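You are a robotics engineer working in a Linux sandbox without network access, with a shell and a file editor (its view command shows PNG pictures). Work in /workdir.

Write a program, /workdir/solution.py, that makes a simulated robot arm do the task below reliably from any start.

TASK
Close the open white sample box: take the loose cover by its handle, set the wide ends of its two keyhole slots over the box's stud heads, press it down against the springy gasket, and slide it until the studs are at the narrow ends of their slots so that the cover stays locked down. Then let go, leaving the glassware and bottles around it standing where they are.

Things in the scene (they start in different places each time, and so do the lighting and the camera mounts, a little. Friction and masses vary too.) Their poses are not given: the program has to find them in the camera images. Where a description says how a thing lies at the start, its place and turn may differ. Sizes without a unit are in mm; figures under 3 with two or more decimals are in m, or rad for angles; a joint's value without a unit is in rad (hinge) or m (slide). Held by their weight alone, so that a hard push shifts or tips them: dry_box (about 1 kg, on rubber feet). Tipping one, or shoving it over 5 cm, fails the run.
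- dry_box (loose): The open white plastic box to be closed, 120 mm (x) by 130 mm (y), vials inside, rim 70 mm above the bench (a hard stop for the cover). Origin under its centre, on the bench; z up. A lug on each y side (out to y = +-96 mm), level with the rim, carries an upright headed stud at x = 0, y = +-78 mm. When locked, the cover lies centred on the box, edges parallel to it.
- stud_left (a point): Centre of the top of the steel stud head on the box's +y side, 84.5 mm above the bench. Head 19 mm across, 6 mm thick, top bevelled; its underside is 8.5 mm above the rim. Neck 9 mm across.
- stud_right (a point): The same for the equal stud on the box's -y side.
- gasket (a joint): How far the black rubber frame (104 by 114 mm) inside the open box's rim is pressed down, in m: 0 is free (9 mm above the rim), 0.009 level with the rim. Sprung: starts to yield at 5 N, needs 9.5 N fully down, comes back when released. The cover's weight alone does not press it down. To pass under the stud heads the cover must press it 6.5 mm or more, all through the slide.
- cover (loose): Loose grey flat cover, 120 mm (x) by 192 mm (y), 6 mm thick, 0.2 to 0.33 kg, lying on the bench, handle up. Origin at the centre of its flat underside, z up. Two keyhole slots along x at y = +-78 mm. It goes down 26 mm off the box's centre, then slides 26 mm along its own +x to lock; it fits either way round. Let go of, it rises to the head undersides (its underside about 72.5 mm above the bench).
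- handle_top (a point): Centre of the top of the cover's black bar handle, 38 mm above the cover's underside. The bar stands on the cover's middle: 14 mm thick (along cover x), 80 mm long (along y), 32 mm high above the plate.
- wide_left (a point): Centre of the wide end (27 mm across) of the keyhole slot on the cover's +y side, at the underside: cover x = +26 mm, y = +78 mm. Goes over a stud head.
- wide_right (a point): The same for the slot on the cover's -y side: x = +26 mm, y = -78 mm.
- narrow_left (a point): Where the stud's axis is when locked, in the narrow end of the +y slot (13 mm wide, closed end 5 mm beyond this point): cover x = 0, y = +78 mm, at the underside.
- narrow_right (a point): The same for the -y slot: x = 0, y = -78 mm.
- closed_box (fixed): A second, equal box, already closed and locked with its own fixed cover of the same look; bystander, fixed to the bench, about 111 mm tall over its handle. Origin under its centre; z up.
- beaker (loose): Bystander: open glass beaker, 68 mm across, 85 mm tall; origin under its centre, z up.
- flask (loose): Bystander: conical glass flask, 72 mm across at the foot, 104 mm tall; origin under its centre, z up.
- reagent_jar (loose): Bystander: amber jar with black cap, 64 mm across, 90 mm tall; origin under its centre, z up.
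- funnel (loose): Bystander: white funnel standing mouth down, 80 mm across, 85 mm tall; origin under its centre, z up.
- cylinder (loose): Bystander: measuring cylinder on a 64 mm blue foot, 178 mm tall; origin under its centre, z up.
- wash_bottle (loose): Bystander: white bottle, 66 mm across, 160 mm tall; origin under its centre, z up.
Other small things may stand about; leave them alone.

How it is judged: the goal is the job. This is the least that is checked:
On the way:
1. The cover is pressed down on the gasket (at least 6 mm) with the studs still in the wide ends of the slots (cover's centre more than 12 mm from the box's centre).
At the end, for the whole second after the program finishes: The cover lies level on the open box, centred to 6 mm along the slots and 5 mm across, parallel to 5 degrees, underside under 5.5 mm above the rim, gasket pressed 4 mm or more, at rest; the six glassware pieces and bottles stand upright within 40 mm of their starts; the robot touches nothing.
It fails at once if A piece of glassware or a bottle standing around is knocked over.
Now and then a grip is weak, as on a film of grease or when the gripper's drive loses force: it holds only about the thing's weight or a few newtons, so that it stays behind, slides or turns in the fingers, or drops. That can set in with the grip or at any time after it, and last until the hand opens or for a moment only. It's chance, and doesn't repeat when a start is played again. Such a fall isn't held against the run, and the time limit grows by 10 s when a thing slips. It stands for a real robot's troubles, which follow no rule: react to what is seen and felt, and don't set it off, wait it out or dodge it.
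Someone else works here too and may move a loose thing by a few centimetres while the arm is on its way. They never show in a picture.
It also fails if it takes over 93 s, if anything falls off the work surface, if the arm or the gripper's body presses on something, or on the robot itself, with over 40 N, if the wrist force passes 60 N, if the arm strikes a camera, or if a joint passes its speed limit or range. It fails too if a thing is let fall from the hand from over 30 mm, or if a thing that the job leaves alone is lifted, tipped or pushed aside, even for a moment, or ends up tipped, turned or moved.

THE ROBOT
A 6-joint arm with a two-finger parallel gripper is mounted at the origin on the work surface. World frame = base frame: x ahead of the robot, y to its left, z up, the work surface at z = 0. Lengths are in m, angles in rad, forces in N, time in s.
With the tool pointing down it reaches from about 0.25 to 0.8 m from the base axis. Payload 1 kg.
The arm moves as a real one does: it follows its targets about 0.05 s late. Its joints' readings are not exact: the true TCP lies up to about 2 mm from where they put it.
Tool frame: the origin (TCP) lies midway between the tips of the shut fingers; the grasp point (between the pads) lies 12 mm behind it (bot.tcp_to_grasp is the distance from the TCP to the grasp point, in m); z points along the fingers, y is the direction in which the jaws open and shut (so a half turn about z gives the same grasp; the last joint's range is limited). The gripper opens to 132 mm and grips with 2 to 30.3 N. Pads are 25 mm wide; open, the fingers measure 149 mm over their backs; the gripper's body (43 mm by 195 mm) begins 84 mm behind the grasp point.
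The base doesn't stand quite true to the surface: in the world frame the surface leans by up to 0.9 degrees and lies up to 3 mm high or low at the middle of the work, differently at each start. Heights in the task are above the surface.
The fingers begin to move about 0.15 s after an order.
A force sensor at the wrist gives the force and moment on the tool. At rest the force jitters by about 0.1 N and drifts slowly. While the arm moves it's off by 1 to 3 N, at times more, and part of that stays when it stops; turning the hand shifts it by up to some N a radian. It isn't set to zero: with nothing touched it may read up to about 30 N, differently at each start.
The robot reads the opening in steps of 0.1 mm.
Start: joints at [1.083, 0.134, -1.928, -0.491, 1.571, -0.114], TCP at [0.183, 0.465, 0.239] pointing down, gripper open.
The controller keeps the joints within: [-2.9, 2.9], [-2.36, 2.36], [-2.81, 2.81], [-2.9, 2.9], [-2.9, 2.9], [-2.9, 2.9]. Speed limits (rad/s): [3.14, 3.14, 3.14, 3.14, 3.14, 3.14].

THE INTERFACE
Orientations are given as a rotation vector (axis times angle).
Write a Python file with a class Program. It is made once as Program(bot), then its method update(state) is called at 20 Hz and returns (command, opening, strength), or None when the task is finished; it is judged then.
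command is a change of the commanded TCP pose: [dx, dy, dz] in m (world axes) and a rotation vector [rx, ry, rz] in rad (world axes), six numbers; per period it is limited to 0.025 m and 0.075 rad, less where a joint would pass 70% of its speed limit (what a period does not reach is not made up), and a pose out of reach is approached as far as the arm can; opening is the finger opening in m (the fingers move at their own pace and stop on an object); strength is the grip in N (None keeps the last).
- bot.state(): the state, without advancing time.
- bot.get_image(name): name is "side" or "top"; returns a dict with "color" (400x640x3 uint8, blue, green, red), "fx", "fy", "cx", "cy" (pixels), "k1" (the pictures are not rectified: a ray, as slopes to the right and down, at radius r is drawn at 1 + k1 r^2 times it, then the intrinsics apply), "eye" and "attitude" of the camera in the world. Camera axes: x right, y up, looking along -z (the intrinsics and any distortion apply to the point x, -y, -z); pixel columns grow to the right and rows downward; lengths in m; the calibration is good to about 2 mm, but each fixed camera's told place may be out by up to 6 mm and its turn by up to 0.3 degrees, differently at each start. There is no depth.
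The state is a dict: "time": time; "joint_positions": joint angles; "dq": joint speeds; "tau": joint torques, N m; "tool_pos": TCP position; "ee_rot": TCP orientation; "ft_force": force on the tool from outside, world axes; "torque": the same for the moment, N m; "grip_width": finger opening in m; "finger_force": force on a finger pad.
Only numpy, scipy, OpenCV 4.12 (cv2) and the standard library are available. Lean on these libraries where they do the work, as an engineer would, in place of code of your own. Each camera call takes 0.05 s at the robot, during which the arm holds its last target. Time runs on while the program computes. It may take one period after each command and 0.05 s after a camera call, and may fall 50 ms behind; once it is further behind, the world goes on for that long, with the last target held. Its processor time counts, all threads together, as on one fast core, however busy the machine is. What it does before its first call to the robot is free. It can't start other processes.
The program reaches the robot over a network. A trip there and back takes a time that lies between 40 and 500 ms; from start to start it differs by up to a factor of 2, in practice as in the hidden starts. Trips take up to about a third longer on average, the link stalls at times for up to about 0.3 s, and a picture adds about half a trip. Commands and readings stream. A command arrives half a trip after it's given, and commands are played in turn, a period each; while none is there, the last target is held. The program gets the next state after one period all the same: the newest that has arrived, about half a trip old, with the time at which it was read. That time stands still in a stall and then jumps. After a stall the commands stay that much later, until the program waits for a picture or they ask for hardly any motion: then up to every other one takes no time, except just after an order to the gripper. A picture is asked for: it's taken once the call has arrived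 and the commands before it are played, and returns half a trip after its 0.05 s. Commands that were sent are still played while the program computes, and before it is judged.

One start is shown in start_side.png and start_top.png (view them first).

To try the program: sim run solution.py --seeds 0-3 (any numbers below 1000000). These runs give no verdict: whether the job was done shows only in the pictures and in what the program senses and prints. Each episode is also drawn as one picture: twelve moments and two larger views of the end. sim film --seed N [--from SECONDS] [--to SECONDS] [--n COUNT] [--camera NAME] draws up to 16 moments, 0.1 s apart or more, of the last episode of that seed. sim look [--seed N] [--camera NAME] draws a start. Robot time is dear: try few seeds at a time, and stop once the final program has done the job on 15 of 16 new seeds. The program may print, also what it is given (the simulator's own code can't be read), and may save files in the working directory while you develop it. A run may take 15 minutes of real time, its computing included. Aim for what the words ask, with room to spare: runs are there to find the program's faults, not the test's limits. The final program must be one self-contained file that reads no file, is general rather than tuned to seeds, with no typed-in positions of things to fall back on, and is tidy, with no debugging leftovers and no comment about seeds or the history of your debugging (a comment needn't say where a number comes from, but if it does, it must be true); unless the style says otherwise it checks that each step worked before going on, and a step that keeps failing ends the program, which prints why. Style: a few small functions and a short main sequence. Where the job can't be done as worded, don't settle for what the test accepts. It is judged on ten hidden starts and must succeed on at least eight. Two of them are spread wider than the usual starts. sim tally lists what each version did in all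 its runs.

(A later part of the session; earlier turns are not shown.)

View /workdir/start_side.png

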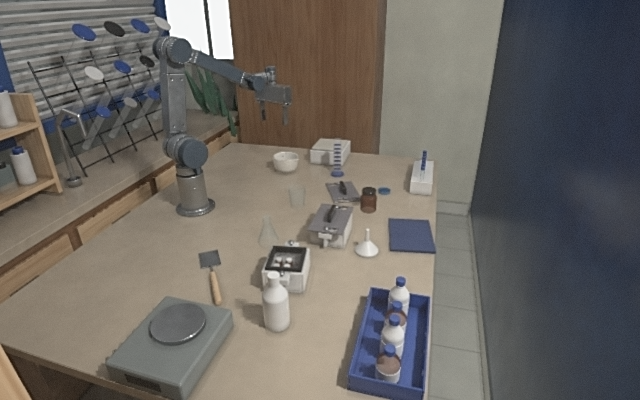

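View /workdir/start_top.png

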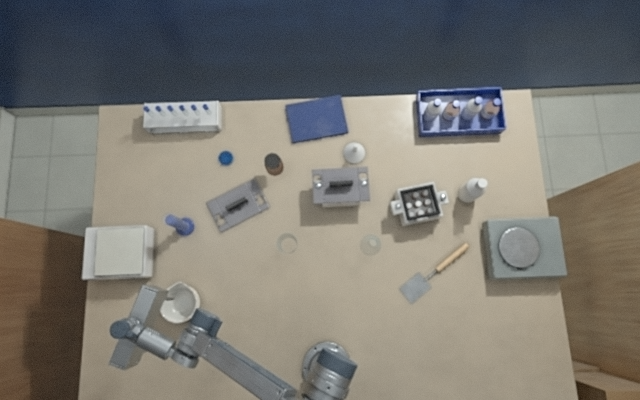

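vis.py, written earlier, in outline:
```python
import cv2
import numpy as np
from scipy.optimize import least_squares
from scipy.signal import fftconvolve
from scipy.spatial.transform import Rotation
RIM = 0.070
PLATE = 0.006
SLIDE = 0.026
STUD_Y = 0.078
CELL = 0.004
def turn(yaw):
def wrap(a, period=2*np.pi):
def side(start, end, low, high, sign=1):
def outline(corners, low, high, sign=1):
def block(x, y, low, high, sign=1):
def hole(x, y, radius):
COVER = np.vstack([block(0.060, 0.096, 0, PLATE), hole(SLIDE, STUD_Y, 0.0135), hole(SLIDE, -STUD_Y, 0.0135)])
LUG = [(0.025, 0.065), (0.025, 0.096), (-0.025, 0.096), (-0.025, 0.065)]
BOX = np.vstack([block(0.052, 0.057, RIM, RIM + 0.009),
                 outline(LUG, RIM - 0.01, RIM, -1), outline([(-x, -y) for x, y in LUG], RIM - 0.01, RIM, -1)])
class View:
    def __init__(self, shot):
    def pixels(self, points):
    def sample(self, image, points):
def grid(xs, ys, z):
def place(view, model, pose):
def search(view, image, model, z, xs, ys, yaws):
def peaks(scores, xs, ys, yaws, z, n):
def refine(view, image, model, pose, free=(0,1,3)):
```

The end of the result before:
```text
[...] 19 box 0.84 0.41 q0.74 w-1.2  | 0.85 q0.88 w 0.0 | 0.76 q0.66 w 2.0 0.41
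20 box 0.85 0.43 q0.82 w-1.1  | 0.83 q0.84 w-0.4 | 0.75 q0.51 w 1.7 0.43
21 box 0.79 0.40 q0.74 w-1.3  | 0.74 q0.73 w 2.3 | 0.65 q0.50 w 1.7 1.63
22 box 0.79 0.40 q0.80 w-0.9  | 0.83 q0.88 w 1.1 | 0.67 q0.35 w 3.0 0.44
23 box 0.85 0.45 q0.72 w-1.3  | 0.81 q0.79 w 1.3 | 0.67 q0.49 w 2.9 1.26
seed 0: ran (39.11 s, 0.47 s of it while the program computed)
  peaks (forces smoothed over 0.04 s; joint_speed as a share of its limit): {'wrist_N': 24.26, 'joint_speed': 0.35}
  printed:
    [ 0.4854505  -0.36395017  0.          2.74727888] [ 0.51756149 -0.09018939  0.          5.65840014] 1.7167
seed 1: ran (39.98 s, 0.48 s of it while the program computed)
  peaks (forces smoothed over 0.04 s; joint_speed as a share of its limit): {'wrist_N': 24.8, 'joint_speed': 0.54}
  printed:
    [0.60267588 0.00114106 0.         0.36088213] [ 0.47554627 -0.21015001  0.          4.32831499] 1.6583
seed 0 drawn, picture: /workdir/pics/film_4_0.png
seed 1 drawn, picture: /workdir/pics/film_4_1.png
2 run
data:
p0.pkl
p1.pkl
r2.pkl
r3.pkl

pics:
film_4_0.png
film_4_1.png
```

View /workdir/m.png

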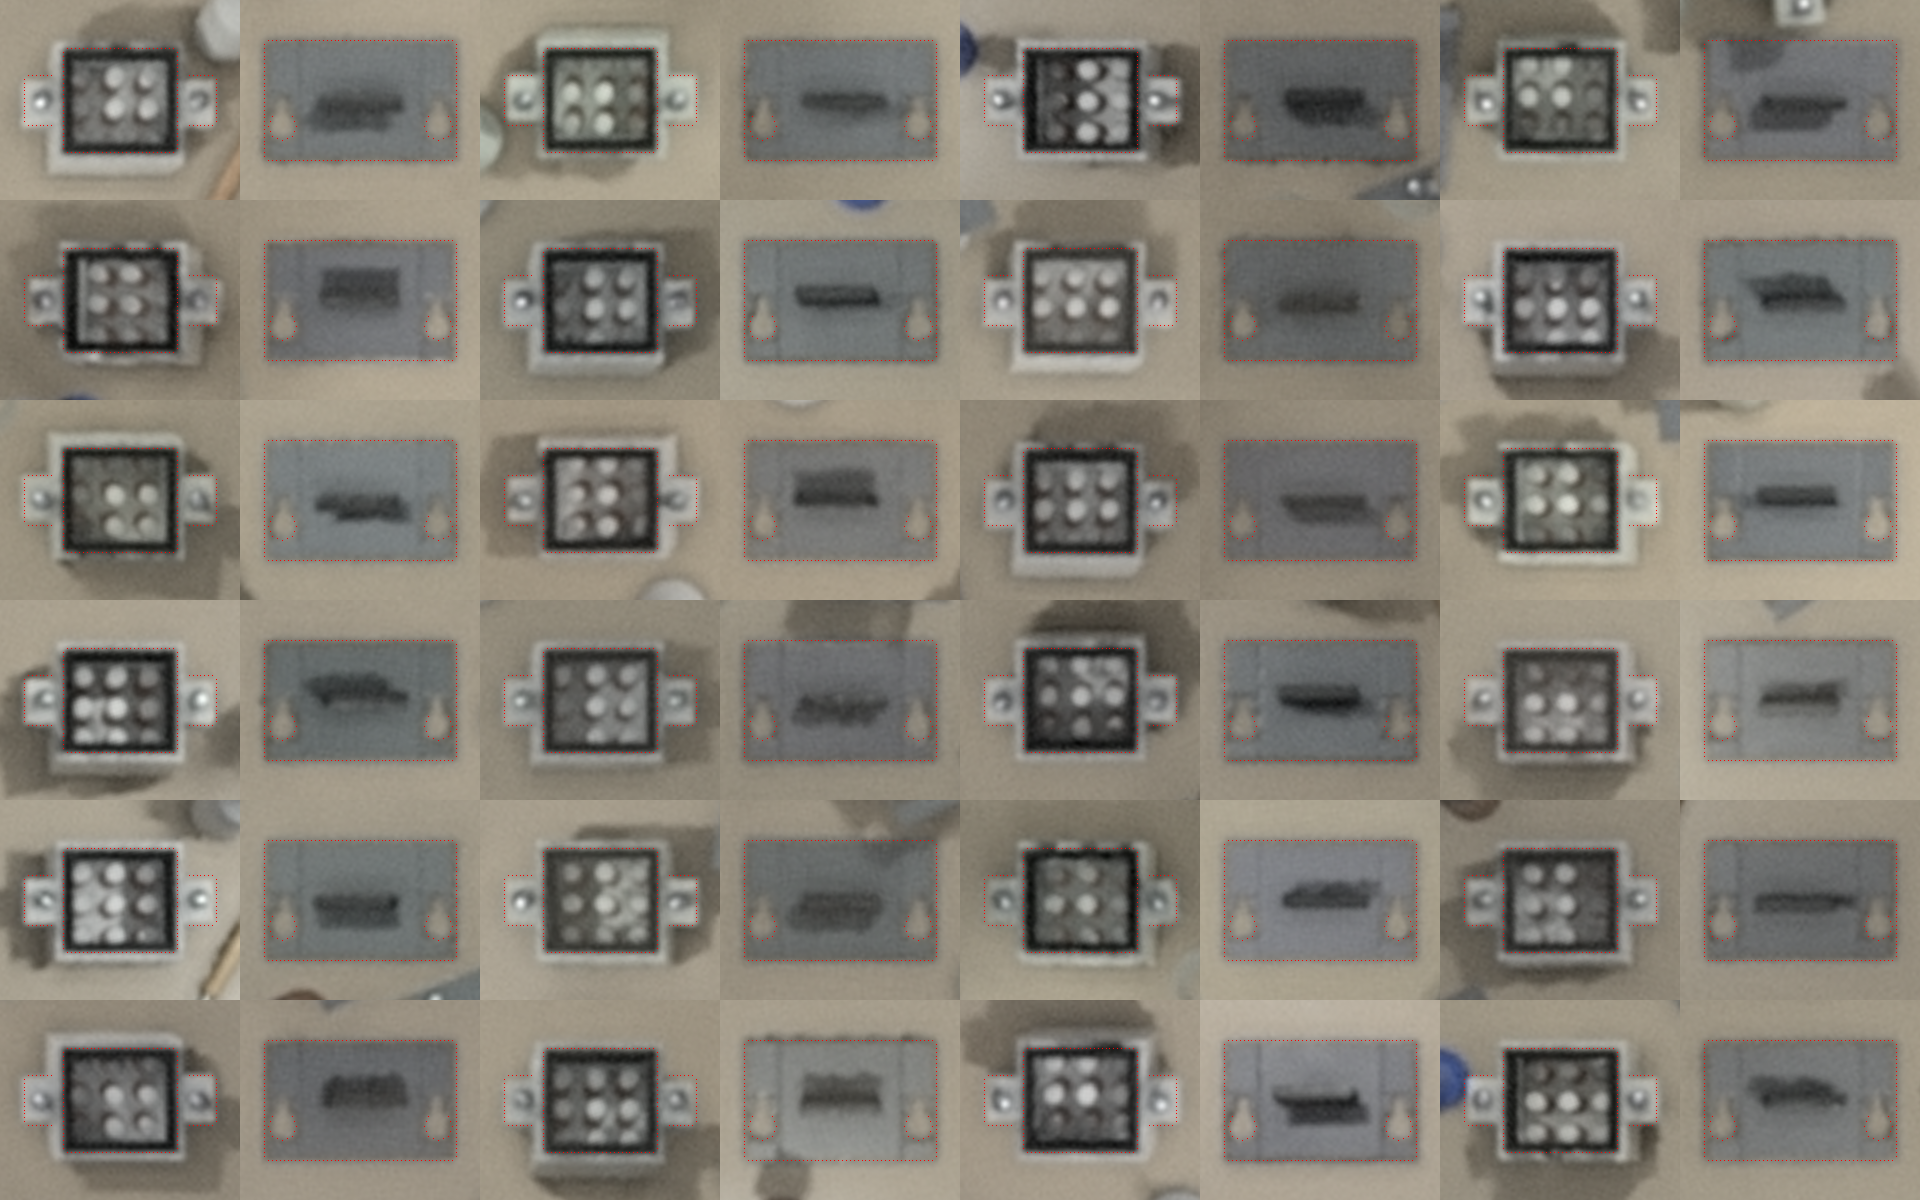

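```bash
cd /workdir; cat > show.py <<'E'
from vis import *
import pickle,sys
rows=[]
for f in sys.argv[1:]:
    log,shots=pickle.load(open(f,'rb'))
    for cam in (1,2):
        row=[]
        for sh in shots[1:]:
            v=View(sh[cam]);u,w=v.pixels(np.r_[sh[3][:2],min(sh[3][2],.1)]);u=int(u);w=int(w)
            im=cv2.copyMakeBorder(sh[cam]['color'],99,99,99,99,0)[w+99-60:w+99+50,u+99-55:u+99+55]
            row.append(cv2.resize(im,None,fx=3,fy=3,interpolation=cv2.INTER_CUBIC))
        rows.append(np.hstack(row))
cv2.imwrite('z.png',np.vstack(rows))
E
python3 show.py data/r2.pkl data/r3.pkl
python3 - <<'E'
import pickle,numpy as np
np.set_printoptions(precision=2,suppress=True,linewidth=200)
log,shots=pickle.load(open('/workdir/data/r2.pkl','rb'))
for i,(tag,p,y,st) in enumerate(log):
    if i%4==0: print(tag,'%.2f'%st['time'],'%.1f'%(p[2]*1000),(st['tool_pos']-p)*1000,st['ft_force'],st['torque'],'%.1f %.1f q6 %.2f q1 %.2f yaw %.2f'%(st['grip_width']*1000,st['finger_force'],st['joint_positions'][5],st['joint_positions'][0],y))
E
python3 -c "import matplotlib"
```

View /workdir/z.png

```text
 0.00 237.6 [0. 0. 0.] [ 1.21 -7.6  -3.46] [-0.08  0.03 -0.09] 131.8 0.0 q6 -0.11 q1 1.08 yaw -0.37
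above 1.85 237.4 [-3.42  7.89  0.21] [ 1.26 -7.53 -3.36] [-0.09  0.03 -0.1 ] 131.8 0.0 q6 -0.11 q1 1.08 yaw -0.39
above 2.07 236.8 [-13.55  31.2    0.82] [ 1.05 -7.51 -3.44] [-0.09  0.02 -0.09] 131.8 0.0 q6 -0.11 q1 1.08 yaw -0.45
above 2.17 235.8 [-29.9   68.8    1.82] [ 1.34 -7.41 -3.67] [-0.09  0.03 -0.1 ] 131.8 0.0 q6 -0.11 q1 1.08 yaw -0.53
above 2.48 234.5 [-47.22 109.03   4.08] [ 1.07 -6.3  -3.63] [-0.02  0.05 -0.09] 91.8 0.0 q6 -0.11 q1 1.07 yaw -0.65
above 2.72 232.9 [-59.29 136.57   4.31] [ 1.29 -7.77 -3.12] [-0.07  0.04 -0.1 ] 80.1 0.0 q6 -0.09 q1 1.00 yaw -0.79
above 2.83 231.2 [-79.44 183.07   5.65] [ 0.94 -7.35 -3.02] [-0.06  0.05 -0.1 ] 80.0 0.0 q6 -0.08 q1 0.96 yaw -0.95
above 3.12 229.3 [-76.71 178.07   6.12] [ 1.02 -7.73 -2.7 ] [-0.04  0.05 -0.11] 80.0 0.0 q6 -0.08 q1 0.78 yaw -1.12
above 3.32 227.4 [-81.96 190.02   6.55] [ 0.7  -7.37 -4.02] [-0.06  0.06 -0.11] 80.0 0.0 q6 -0.10 q1 0.62 yaw -1.29
above 3.48 225.5 [-88.65 205.49   7.13] [ 1.13 -7.33 -3.52] [-0.05  0.06 -0.12] 80.0 0.0 q6 -0.14 q1 0.46 yaw -1.46
above 3.72 223.9 [-79.37 181.88   6.92] [ 1.13 -7.48 -3.07] [-0.05  0.04 -0.12] 80.0 0.0 q6 -0.20 q1 0.19 yaw -1.61
above 3.90 222.4 [-77.23 170.94   5.03] [-0.2  -7.43 -4.1 ] [-0.04  0.05 -0.12] 80.0 0.0 q6 -0.24 q1 -0.01 yaw -1.74
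above 4.12 221.3 [-63.89 140.83   4.53] [ 1.09 -7.8  -2.88] [-0.03  0.05 -0.11] 80.0 0.0 q6 -0.25 q1 -0.20 yaw -1.84
above 4.27 220.5 [-56.76 124.63   4.17] [ 1.41 -7.85 -3.33] [-0.02  0.04 -0.11] 80.0 0.0 q6 -0.25 q1 -0.30 yaw -1.91
above 4.48 220.1 [-38.03  81.96   3.25] [ 0.55 -7.34 -3.15] [-0.03  0.04 -0.11] 80.0 0.0 q6 -0.21 q1 -0.41 yaw -1.95
low 6.12 214.9 [0.14 0.3  5.97] [ 0.27 -7.24 -3.31] [-0.    0.04 -0.09] 80.0 0.0 q6 -0.14 q1 -0.52 yaw -1.95
low 6.28 178.4 [ 0.13  0.3  42.47] [ 0.26 -7.29 -3.16] [-0.01  0.05 -0.09] 80.0 0.0 q6 -0.14 q1 -0.52 yaw -1.95
low 6.61 124.5 [ 0.21  0.26 95.95] [-0.22 -6.98 -3.61] [ 0.02  0.08 -0.09] 80.0 0.0 q6 -0.14 q1 -0.52 yaw -1.95
low 6.83 81.2 [  2.75  -1.21 114.74] [ 0.14 -7.26 -3.44] [-0.    0.05 -0.09] 80.0 0.0 q6 -0.14 q1 -0.52 yaw -1.95
down 8.38 68.6 [0.18 0.27 2.37] [ 0.4  -7.42 -3.35] [ 0.    0.04 -0.1 ] 80.0 0.0 q6 -0.14 q1 -0.52 yaw -1.95
down 8.62 41.8 [ 0.18  0.27 29.1 ] [ 0.69 -7.66 -3.32] [ 0.    0.04 -0.09] 80.0 0.0 q6 -0.14 q1 -0.52 yaw -1.95
down 8.82 22.0 [ 0.35  0.47 48.99] [ 0.33 -7.49 -3.6 ] [-0.    0.05 -0.09] 80.0 0.0 q6 -0.14 q1 -0.52 yaw -1.95
touch 9.03 22.0 [ 2.5  -0.57 34.78] [ 0.56 -7.76 -3.16] [-0.    0.05 -0.09] 80.0 0.0 q6 -0.14 q1 -0.52 yaw -1.95
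touch 9.23 22.0 [0.39 0.65 5.13] [ 0.83 -7.35 -3.43] [ 0.    0.02 -0.09] 80.0 0.0 q6 -0.14 q1 -0.52 yaw -1.95
touch 9.40 22.0 [-0.23  1.02  0.56] [ 0.42 -7.26 -3.54] [-0.    0.04 -0.09] 80.0 0.0 q6 -0.14 q1 -0.52 yaw -1.95
touch 9.62 22.0 [-0.24  1.01  0.57] [ 0.45 -7.23 -3.3 ] [-0.    0.04 -0.09] 80.0 0.0 q6 -0.14 q1 -0.52 yaw -1.95
touch 9.80 21.8 [-0.23  1.01  0.82] [ 0.33 -7.38 -3.24] [ 0.    0.04 -0.09] 80.0 0.0 q6 -0.14 q1 -0.52 yaw -1.95
touch 10.00 20.7 [-0.23  1.01  1.82] [ 0.43 -7.32 -3.34] [-0.    0.04 -0.1 ] 80.0 0.0 q6 -0.14 q1 -0.52 yaw -1.95
touch 10.22 19.7 [-0.24  1.01  2.81] [ 0.41 -7.35 -3.33] [-0.01  0.04 -0.09] 80.0 0.0 q6 -0.14 q1 -0.52 yaw -1.95
touch 10.43 18.7 [0.65 0.5  4.45] [ 0.5  -7.36 -3.04] [-0.01  0.04 -0.1 ] 80.0 0.0 q6 -0.14 q1 -0.52 yaw -1.95
touch 10.61 17.7 [0.63 0.51 4.47] [ 0.64 -7.3  -3.47] [-0.    0.05 -0.1 ] 80.0 0.0 q6 -0.14 q1 -0.52 yaw -1.95
touch 10.82 16.7 [0.4  0.65 3.71] [ 0.44 -7.27 -3.38] [-0.    0.05 -0.08] 80.0 0.0 q6 -0.14 q1 -0.52 yaw -1.95
touch 11.03 15.7 [0.36 0.67 3.83] [ 0.59 -7.34 -3.28] [-0.    0.03 -0.08] 80.0 0.0 q6 -0.14 q1 -0.52 yaw -1.95
touch 11.19 14.7 [0.26 0.73 3.85] [ 0.47 -7.29 -3.27] [-0.    0.04 -0.09] 80.0 0.0 q6 -0.14 q1 -0.52 yaw -1.95
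touch 11.40 13.7 [0.44 0.63 3.91] [ 0.64 -7.47 -3.32] [-0.01  0.04 -0.09] 80.0 0.0 q6 -0.14 q1 -0.52 yaw -1.95
touch 11.61 12.7 [0.44 0.62 3.87] [ 0.32 -7.43 -3.36] [-0.    0.04 -0.09] 80.0 0.0 q6 -0.14 q1 -0.52 yaw -1.95
touch 11.79 11.7 [0.36 0.67 3.9 ] [ 0.52 -7.48 -3.47] [-0.01  0.04 -0.09] 80.0 0.0 q6 -0.14 q1 -0.52 yaw -1.95
touch 12.03 10.7 [0.26 0.72 3.63] [ 0.7  -7.62 -3.28] [-0.    0.04 -0.1 ] 80.0 0.0 q6 -0.14 q1 -0.52 yaw -1.95
touch 12.21 9.7 [0.24 0.74 3.73] [ 0.4  -7.33 -3.28] [-0.    0.04 -0.09] 80.0 0.0 q6 -0.14 q1 -0.52 yaw -1.95
touch 12.43 8.7 [0.47 0.67 3.74] [ 0.39 -7.66 -3.18] [-0.    0.04 -0.09] 80.0 0.0 q6 -0.14 q1 -0.52 yaw -1.95
touch 12.62 7.7 [0.37 0.72 3.72] [ 0.44 -7.32 -3.13] [-0.01  0.03 -0.09] 80.0 0.0 q6 -0.14 q1 -0.52 yaw -1.95
touch 12.79 6.7 [0.29 0.77 3.84] [ 0.26 -7.3  -3.12] [-0.01  0.04 -0.09] 80.0 0.0 q6 -0.14 q1 -0.52 yaw -1.95
touch 13.01 5.7 [0.46 0.67 3.87] [ 0.39 -7.62 -3.16] [-0.01  0.04 -0.1 ] 80.0 0.0 q6 -0.14 q1 -0.52 yaw -1.95
touch 13.15 4.7 [0.48 0.67 4.17] [ 0.3  -7.4  -3.18] [-0.01  0.04 -0.09] 80.0 0.0 q6 -0.14 q1 -0.52 yaw -1.95
touch 13.41 3.7 [0.32 0.75 3.77] [ 0.42 -7.55 -3.35] [ 0.    0.05 -0.09] 80.0 0.0 q6 -0.14 q1 -0.52 yaw -1.95
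touch 13.60 3.0 [0.49 0.63 3.82] [-0.99 -6.71 -0.04] [ 0.01  0.41 -0.16] 80.0 1.6 q6 -0.14 q1 -0.52 yaw -1.95
touch 13.79 3.0 [1.24 0.17 3.73] [-2.05 -5.77  4.67] [-0.03  0.76 -0.23] 80.0 4.1 q6 -0.14 q1 -0.52 yaw -1.95
touch 14.03 3.0 [ 2.   -0.33  3.67] [-2.95 -5.    8.95] [-0.01  1.02 -0.26] 80.0 6.2 q6 -0.14 q1 -0.52 yaw -1.95
touch 14.20 3.0 [ 2.55 -0.75  3.62] [-3.45 -4.33 11.54] [-0.03  1.17 -0.28] 80.0 7.5 q6 -0.14 q1 -0.52 yaw -1.95
touch 14.44 3.0 [ 2.55 -0.74  3.62] [-3.6  -4.48 11.13] [-0.04  1.15 -0.28] 80.0 7.3 q6 -0.14 q1 -0.52 yaw -1.95
touch 14.62 3.0 [ 2.55 -0.75  3.62] [-3.56 -4.44 11.27] [-0.03  1.16 -0.28] 80.0 7.3 q6 -0.14 q1 -0.52 yaw -1.95
grip 14.82 5.9 [ 2.55 -0.74  0.71] [-3.5  -4.64 11.42] [-0.04  1.15 -0.28] 80.0 7.3 q6 -0.14 q1 -0.52 yaw -1.95
grip 15.02 8.8 [ 2.55 -0.74 -2.19] [-3.46 -4.67 11.35] [-0.04  1.15 -0.28] 80.0 7.3 q6 -0.14 q1 -0.52 yaw -1.95
grip 15.19 8.8 [ 2.55 -0.74 -2.19] [-3.54 -4.5  11.27] [-0.04  1.15 -0.28] 80.0 7.3 q6 -0.14 q1 -0.52 yaw -1.95
grip 15.38 8.8 [ 1.17  0.14 -1.73] [ 0.63 -7.45 -3.66] [ 0.02  0.05 -0.09] 80.0 0.0 q6 -0.14 q1 -0.52 yaw -1.95
grip 15.55 8.8 [ 1.34  0.02 -0.01] [ 0.47 -7.5  -3.55] [-0.    0.05 -0.09] 79.7 0.0 q6 -0.14 q1 -0.52 yaw -1.95
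grip 15.84 8.8 [0.62 0.35 0.77] [-0.18 -8.57 -4.02] [-0.12  0.11 -0.1 ] 18.0 0.2 q6 -0.14 q1 -0.52 yaw -1.95
grip 16.03 8.8 [0.52 0.62 0.87] [ 0.53 -7.82 -4.77] [-0.17 -0.01 -0.07] 13.9 29.9 q6 -0.14 q1 -0.52 yaw -1.95
grip 16.22 8.8 [0.4  0.69 0.88] [ 0.72 -7.92 -4.79] [-0.17 -0.02 -0.07] 13.9 29.9 q6 -0.14 q1 -0.52 yaw -1.95
grip 16.29 8.8 [0.37 0.71 0.88] [ 0.76 -7.68 -4.76] [-0.16 -0.02 -0.07] 13.9 29.9 q6 -0.14 q1 -0.52 yaw -1.95
grip 16.59 8.8 [0.33 0.73 0.88] [ 0.68 -7.76 -5.01] [-0.15 -0.01 -0.08] 13.9 29.9 q6 -0.14 q1 -0.52 yaw -1.95
grip 16.83 8.8 [0.32 0.74 0.89] [ 0.63 -7.77 -5.22] [-0.15 -0.02 -0.07] 13.9 29.9 q6 -0.14 q1 -0.52 yaw -1.95
lift 18.41 14.0 [ 0.33  0.74 -4.28] [ 0.62 -7.82 -5.03] [-0.15 -0.01 -0.08] 13.9 29.9 q6 -0.14 q1 -0.52 yaw -1.95
lift 18.62 52.3 [  0.31   0.73 -42.64] [ 0.81 -7.57 -5.12] [-0.14 -0.02 -0.07] 13.9 29.9 q6 -0.14 q1 -0.52 yaw -1.95
lift 18.83 114.4 [   0.32    0.74 -104.71] [ 0.53 -7.62 -5.01] [-0.16 -0.04 -0.07] 13.9 29.9 q6 -0.14 q1 -0.52 yaw -1.95
lift 19.02 176.5 [  -1.89    1.87 -156.15] [ 0.01 -7.31 -7.8 ] [ 0.01  0.1  -0.09] 13.9 29.9 q6 -0.14 q1 -0.52 yaw -1.95
lift 19.21 214.8 [  -2.2     1.92 -150.29] [-0.46 -7.22 -3.43] [ 0.09  0.15 -0.09] 13.9 29.9 q6 -0.14 q1 -0.52 yaw -1.95
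lift 19.42 220.0 [  -5.41    3.74 -116.32] [ 0.29 -7.24 -6.95] [ 0.01  0.1  -0.09] 13.9 29.9 q6 -0.14 q1 -0.52 yaw -1.95
lift 19.61 220.0 [ -2.22   1.91 -50.29] [-0.02 -7.62 -5.89] [-0.    0.08 -0.09] 13.9 29.9 q6 -0.14 q1 -0.52 yaw -1.95
lift 19.77 220.0 [ -1.61   1.55 -12.54] [ 1.06 -8.27 -5.51] [ 0.01  0.08 -0.1 ] 13.9 29.9 q6 -0.14 q1 -0.52 yaw -1.95
lift 20.03 220.0 [-1.07  1.23  0.12] [ 0.37 -7.44 -6.47] [ 0.01  0.07 -0.1 ] 13.9 29.9 q6 -0.14 q1 -0.52 yaw -1.95
lift 20.23 220.0 [-0.49  0.89  0.89] [ 0.45 -7.15 -6.58] [ 0.01  0.08 -0.09] 13.9 29.9 q6 -0.14 q1 -0.52 yaw -1.95
lift 20.43 220.0 [-0.    0.61  1.54] [ 0.37 -7.31 -6.78] [ 0.01  0.08 -0.09] 13.9 29.9 q6 -0.14 q1 -0.52 yaw -1.95
over 20.63 220.0 [-6.19 -8.65  1.17] [ 0.4  -7.66 -6.55] [-0.01  0.09 -0.09] 13.9 29.9 q6 -0.14 q1 -0.52 yaw -1.99
over 20.83 220.0 [-31.95 -46.21   0.9 ] [ 0.34 -7.72 -6.43] [ 0.    0.08 -0.09] 13.9 29.9 q6 -0.14 q1 -0.52 yaw -2.13
over 21.02 220.0 [ -70.39 -102.35    0.88] [ 0.27 -7.56 -6.37] [ 0.01  0.09 -0.08] 13.9 29.9 q6 -0.14 q1 -0.52 yaw -2.34
over 21.19 220.0 [-105.3  -154.34    1.09] [-0.91 -8.66 -7.07] [-0.14  0.19 -0.09] 13.9 29.9 q6 -0.08 q1 -0.51 yaw -2.56
over 21.42 220.0 [-105.22 -154.72    1.27] [ 0.04 -7.62 -6.08] [-0.02  0.1  -0.07] 13.9 29.9 q6 0.18 q1 -0.41 yaw -2.72
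over 21.63 220.0 [ -73.09 -107.92    1.21] [ 0.88 -7.64 -6.54] [ 0.04  0.06 -0.05] 13.9 29.9 q6 0.54 q1 -0.28 yaw -2.78
hover 23.38 199.6 [ 0.33  0.21 21.31] [ 0.38 -6.85 -6.18] [ 0.06  0.03 -0.  ] 13.9 29.9 q6 1.14 q1 -0.07 yaw -2.78
hover 23.57 153.9 [ 0.31  0.2  67.08] [ 0.17 -6.88 -6.34] [ 0.06  0.03 -0.01] 13.9 29.9 q6 1.14 q1 -0.07 yaw -2.78
hover 23.75 117.2 [  0.69   0.2  101.87] [ 0.19 -7.3  -4.62] [ 0.02  0.02 -0.  ] 13.9 29.9 q6 1.14 q1 -0.07 yaw -2.78
set 25.46 111.8 [0.03 0.59 1.07] [ 0.3  -7.04 -6.36] [ 0.05  0.03 -0.  ] 13.9 29.9 q6 1.14 q1 -0.07 yaw -2.78
set 25.67 111.8 [-0.09  0.61  0.55] [ 0.48 -6.9  -6.33] [ 0.06  0.02 -0.  ] 13.9 29.9 q6 1.14 q1 -0.07 yaw -2.78
set 25.89 111.8 [0.33 0.59 0.95] [ 0.4  -6.88 -6.38] [0.05 0.03 0.  ] 13.9 29.9 q6 1.14 q1 -0.07 yaw -2.78
set 26.07 111.8 [0.33 0.6  0.95] [ 0.45 -6.94 -6.29] [ 0.05  0.02 -0.01] 13.9 29.9 q6 1.14 q1 -0.07 yaw -2.78
set 26.27 111.8 [0.33 0.58 0.95] [ 0.49 -6.87 -6.3 ] [0.05 0.02 0.  ] 13.9 29.9 q6 1.14 q1 -0.07 yaw -2.78
set 26.52 111.1 [0.33 0.59 1.7 ] [ 0.47 -6.82 -6.31] [ 0.05  0.02 -0.  ] 13.9 29.9 q6 1.14 q1 -0.07 yaw -2.78
set 26.65 110.1 [0.32 0.58 2.69] [ 0.36 -6.94 -6.25] [ 0.06  0.02 -0.  ] 13.9 29.9 q6 1.14 q1 -0.07 yaw -2.78
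set 26.80 109.1 [0.33 0.59 3.71] [ 0.26 -7.02 -6.3 ] [ 0.06  0.02 -0.  ] 13.9 29.9 q6 1.14 q1 -0.07 yaw -2.78
set 27.05 108.1 [0.58 0.57 3.88] [ 0.26 -6.79 -6.22] [0.06 0.02 0.  ] 13.9 29.9 q6 1.14 q1 -0.07 yaw -2.78
set 27.29 107.1 [0.84 0.56 4.51] [ 0.43 -6.87 -6.43] [ 0.06  0.03 -0.  ] 13.9 29.9 q6 1.14 q1 -0.07 yaw -2.78
set 27.52 106.1 [1.08 0.54 4.5 ] [ 0.29 -7.08 -6.33] [ 0.05  0.02 -0.  ] 13.9 29.9 q6 1.14 q1 -0.07 yaw -2.78
set 27.68 105.1 [1.31 0.52 4.9 ] [ 0.17 -7.06 -6.18] [ 0.06  0.03 -0.  ] 13.9 29.9 q6 1.14 q1 -0.07 yaw -2.78
set 27.91 104.1 [0.8  0.57 4.31] [ 0.26 -6.91 -6.47] [ 0.05  0.03 -0.  ] 13.9 29.9 q6 1.14 q1 -0.07 yaw -2.78
set 28.08 103.1 [0.47 0.58 4.1 ] [ 0.48 -6.86 -6.25] [0.06 0.02 0.  ] 13.9 29.9 q6 1.14 q1 -0.07 yaw -2.78
set 28.32 102.1 [0.34 0.58 3.83] [ 0.62 -7.11 -6.29] [0.05 0.02 0.  ] 13.9 29.9 q6 1.14 q1 -0.07 yaw -2.78
set 28.50 101.1 [0.31 0.59 3.89] [ 0.54 -7.03 -6.18] [ 0.06  0.02 -0.  ] 13.9 29.9 q6 1.14 q1 -0.07 yaw -2.78
set 28.66 100.1 [0.3  0.59 4.07] [ 0.44 -7.06 -6.45] [ 0.06  0.02 -0.  ] 13.9 29.9 q6 1.14 q1 -0.07 yaw -2.78
set 28.84 99.1 [0.29 0.59 4.16] [ 0.38 -7.03 -6.24] [0.06 0.02 0.  ] 13.9 29.9 q6 1.14 q1 -0.07 yaw -2.78
set 28.97 98.1 [0.29 0.59 4.52] [ 0.41 -7.07 -6.41] [0.05 0.02 0.  ] 13.9 29.9 q6 1.14 q1 -0.07 yaw -2.78
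set 29.23 97.1 [0.28 0.6  4.22] [ 0.14 -6.7  -6.37] [ 0.05  0.02 -0.  ] 13.9 29.9 q6 1.14 q1 -0.07 yaw -2.78
set 29.37 96.1 [0.28 0.58 4.51] [ 0.23 -6.71 -6.3 ] [ 0.05  0.02 -0.01] 13.9 29.9 q6 1.14 q1 -0.07 yaw -2.78
set 29.68 95.1 [0.28 0.59 3.93] [ 0.55 -6.92 -6.38] [ 0.05  0.02 -0.  ] 13.9 29.9 q6 1.14 q1 -0.07 yaw -2.78
set 29.88 94.1 [0.27 0.6  3.92] [ 0.34 -6.85 -6.31] [0.06 0.02 0.  ] 13.9 29.9 q6 1.14 q1 -0.07 yaw -2.78
set 30.09 93.1 [0.28 0.59 3.89] [ 0.24 -6.95 -6.23] [ 0.06  0.02 -0.01] 13.9 29.9 q6 1.14 q1 -0.07 yaw -2.78
set 30.31 92.1 [0.28 0.59 3.81] [ 0.21 -6.94 -6.24] [ 0.05  0.02 -0.  ] 13.9 29.9 q6 1.14 q1 -0.07 yaw -2.78
set 30.50 91.1 [0.28 0.59 3.86] [ 0.45 -6.78 -6.23] [0.05 0.02 0.  ] 13.9 29.9 q6 1.14 q1 -0.07 yaw -2.78
set 30.72 90.1 [0.28 0.59 3.78] [ 0.44 -6.69 -6.23] [ 0.05  0.02 -0.  ] 13.9 29.9 q6 1.14 q1 -0.07 yaw -2.78
set 30.86 89.1 [0.28 0.59 4.06] [ 0.42 -6.89 -6.17] [0.05 0.01 0.  ] 13.9 29.9 q6 1.14 q1 -0.07 yaw -2.78
set 31.02 88.1 [0.28 0.59 4.27] [ 0.36 -7.   -6.33] [0.06 0.01 0.  ] 13.9 29.9 q6 1.14 q1 -0.07 yaw -2.78
set 31.27 87.1 [0.28 0.6  4.03] [ 0.4  -6.96 -6.2 ] [ 0.05  0.02 -0.  ] 13.9 29.9 q6 1.14 q1 -0.07 yaw -2.78
set 31.47 86.1 [0.27 0.59 4.01] [ 0.24 -7.02 -6.22] [ 0.05  0.02 -0.  ] 13.9 29.9 q6 1.14 q1 -0.07 yaw -2.78
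set 31.61 85.1 [0.27 0.58 4.31] [ 0.16 -7.16 -6.18] [ 0.05  0.02 -0.01] 13.9 29.9 q6 1.14 q1 -0.07 yaw -2.78
set 31.90 84.1 [0.27 0.59 3.85] [ 0.16 -7.11 -6.39] [ 0.05  0.03 -0.  ] 13.9 29.9 q6 1.14 q1 -0.07 yaw -2.78
set 32.08 83.1 [0.36 0.59 4.04] [-0.05 -6.76 -5.27] [-0.    0.12 -0.04] 13.9 29.9 q6 1.14 q1 -0.07 yaw -2.78
set 32.25 82.1 [0.62 0.56 4.7 ] [-1.6  -6.48 -2.66] [-0.12  0.47 -0.15] 13.9 30.0 q6 1.14 q1 -0.07 yaw -2.78
set 32.52 81.1 [0.75 0.53 4.53] [-1.12 -6.48 -1.14] [-0.21  0.44 -0.12] 13.9 30.0 q6 1.14 q1 -0.07 yaw -2.78
set 32.69 80.1 [0.73 0.54 4.54] [-0.78 -6.65 -0.67] [-0.22  0.39 -0.11] 13.9 30.0 q6 1.14 q1 -0.07 yaw -2.78
set 32.84 79.1 [0.72 0.53 4.74] [-0.42 -6.45 -0.23] [-0.21  0.32 -0.1 ] 13.9 30.0 q6 1.14 q1 -0.07 yaw -2.78
set 33.09 78.1 [0.7  0.54 4.46] [ 0.13 -6.64  0.32] [-0.22  0.23 -0.11] 13.9 30.0 q6 1.14 q1 -0.07 yaw -2.78
set 33.23 77.1 [0.68 0.54 4.77] [ 0.41 -6.53  0.94] [-0.22  0.19 -0.11] 13.9 30.0 q6 1.14 q1 -0.07 yaw -2.78
set 33.48 76.1 [0.65 0.53 4.45] [ 0.88 -6.5   1.31] [-0.24  0.11 -0.1 ] 13.9 30.0 q6 1.14 q1 -0.07 yaw -2.78
set 33.67 75.1 [0.63 0.54 4.51] [ 1.25 -6.33  1.66] [-0.23  0.06 -0.09] 13.9 30.0 q6 1.14 q1 -0.07 yaw -2.78
set 33.91 74.1 [0.63 0.54 4.35] [ 0.77 -6.39  2.42] [-0.23  0.14 -0.1 ] 13.9 30.0 q6 1.14 q1 -0.07 yaw -2.78
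set 34.08 73.1 [0.63 0.54 4.56] [ 0.57 -6.52  2.83] [-0.23  0.22 -0.1 ] 13.9 30.0 q6 1.14 q1 -0.07 yaw -2.78
set 34.32 72.8 [0.8  0.56 4.61] [-7.09 -5.38 11.85] [-0.09  1.75 -0.11] 13.9 30.1 q6 1.14 q1 -0.07 yaw -2.78
set 34.51 72.8 [1.24 0.52 4.59] [-8.56 -5.78 15.35] [-0.15  2.08 -0.13] 13.9 30.1 q6 1.14 q1 -0.07 yaw -2.78
set 34.57 72.8 [1.4  0.5  4.58] [-9.08 -5.89 16.51] [-0.17  2.17 -0.13] 13.9 30.2 q6 1.14 q1 -0.07 yaw -2.78
set 34.88 72.8 [1.92 0.45 4.55] [-10.02  -6.01  19.54] [-0.19  2.39 -0.13] 14.0 30.2 q6 1.14 q1 -0.07 yaw -2.78
set 35.08 72.8 [1.92 0.46 4.54] [-10.09  -6.06  19.21] [-0.18  2.39 -0.13] 14.0 30.2 q6 1.14 q1 -0.07 yaw -2.78
set 35.27 72.8 [1.92 0.45 4.55] [-9.96 -6.15 19.36] [-0.18  2.39 -0.15] 14.0 30.2 q6 1.14 q1 -0.07 yaw -2.78
up 37.02 92.3 [  1.92   0.45 -14.95] [-9.82 -6.05 19.58] [-0.18  2.38 -0.14] 14.0 30.2 q6 1.14 q1 -0.07 yaw -2.78
up 37.23 111.8 [  1.92   0.45 -34.46] [-9.94 -6.11 19.49] [-0.18  2.38 -0.14] 14.0 30.2 q6 1.14 q1 -0.07 yaw -2.78
up 37.40 111.8 [  1.82   0.44 -34.41] [-1.11 -6.28 13.13] [-0.26  0.78 -0.13] 13.9 30.2 q6 1.14 q1 -0.07 yaw -2.78
up 37.52 111.8 [ -2.34   0.68 -28.57] [ 7.43 -8.75 -3.97] [-0.66 -1.63  0.21] 13.9 30.0 q6 1.14 q1 -0.07 yaw -2.78
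up 37.68 111.8 [ -4.75   1.02 -10.09] [-0.12 -6.88 -5.92] [ 0.03  0.08 -0.  ] 13.9 30.0 q6 1.14 q1 -0.07 yaw -2.78
up 38.02 111.8 [-1.18  0.77 -1.99] [ 0.25 -7.01 -6.46] [ 0.05  0.01 -0.01] 13.9 30.0 q6 1.14 q1 -0.07 yaw -2.78
up 38.23 111.8 [-0.07  0.69  0.22] [ 0.58 -6.93 -6.48] [ 0.05  0.02 -0.  ] 13.9 30.0 q6 1.14 q1 -0.07 yaw -2.78
Traceback (most recent call last):
  File "<string>", line 1, in <module>
    import matplotlib
ModuleNotFoundError: No module named 'matplotlib'
```

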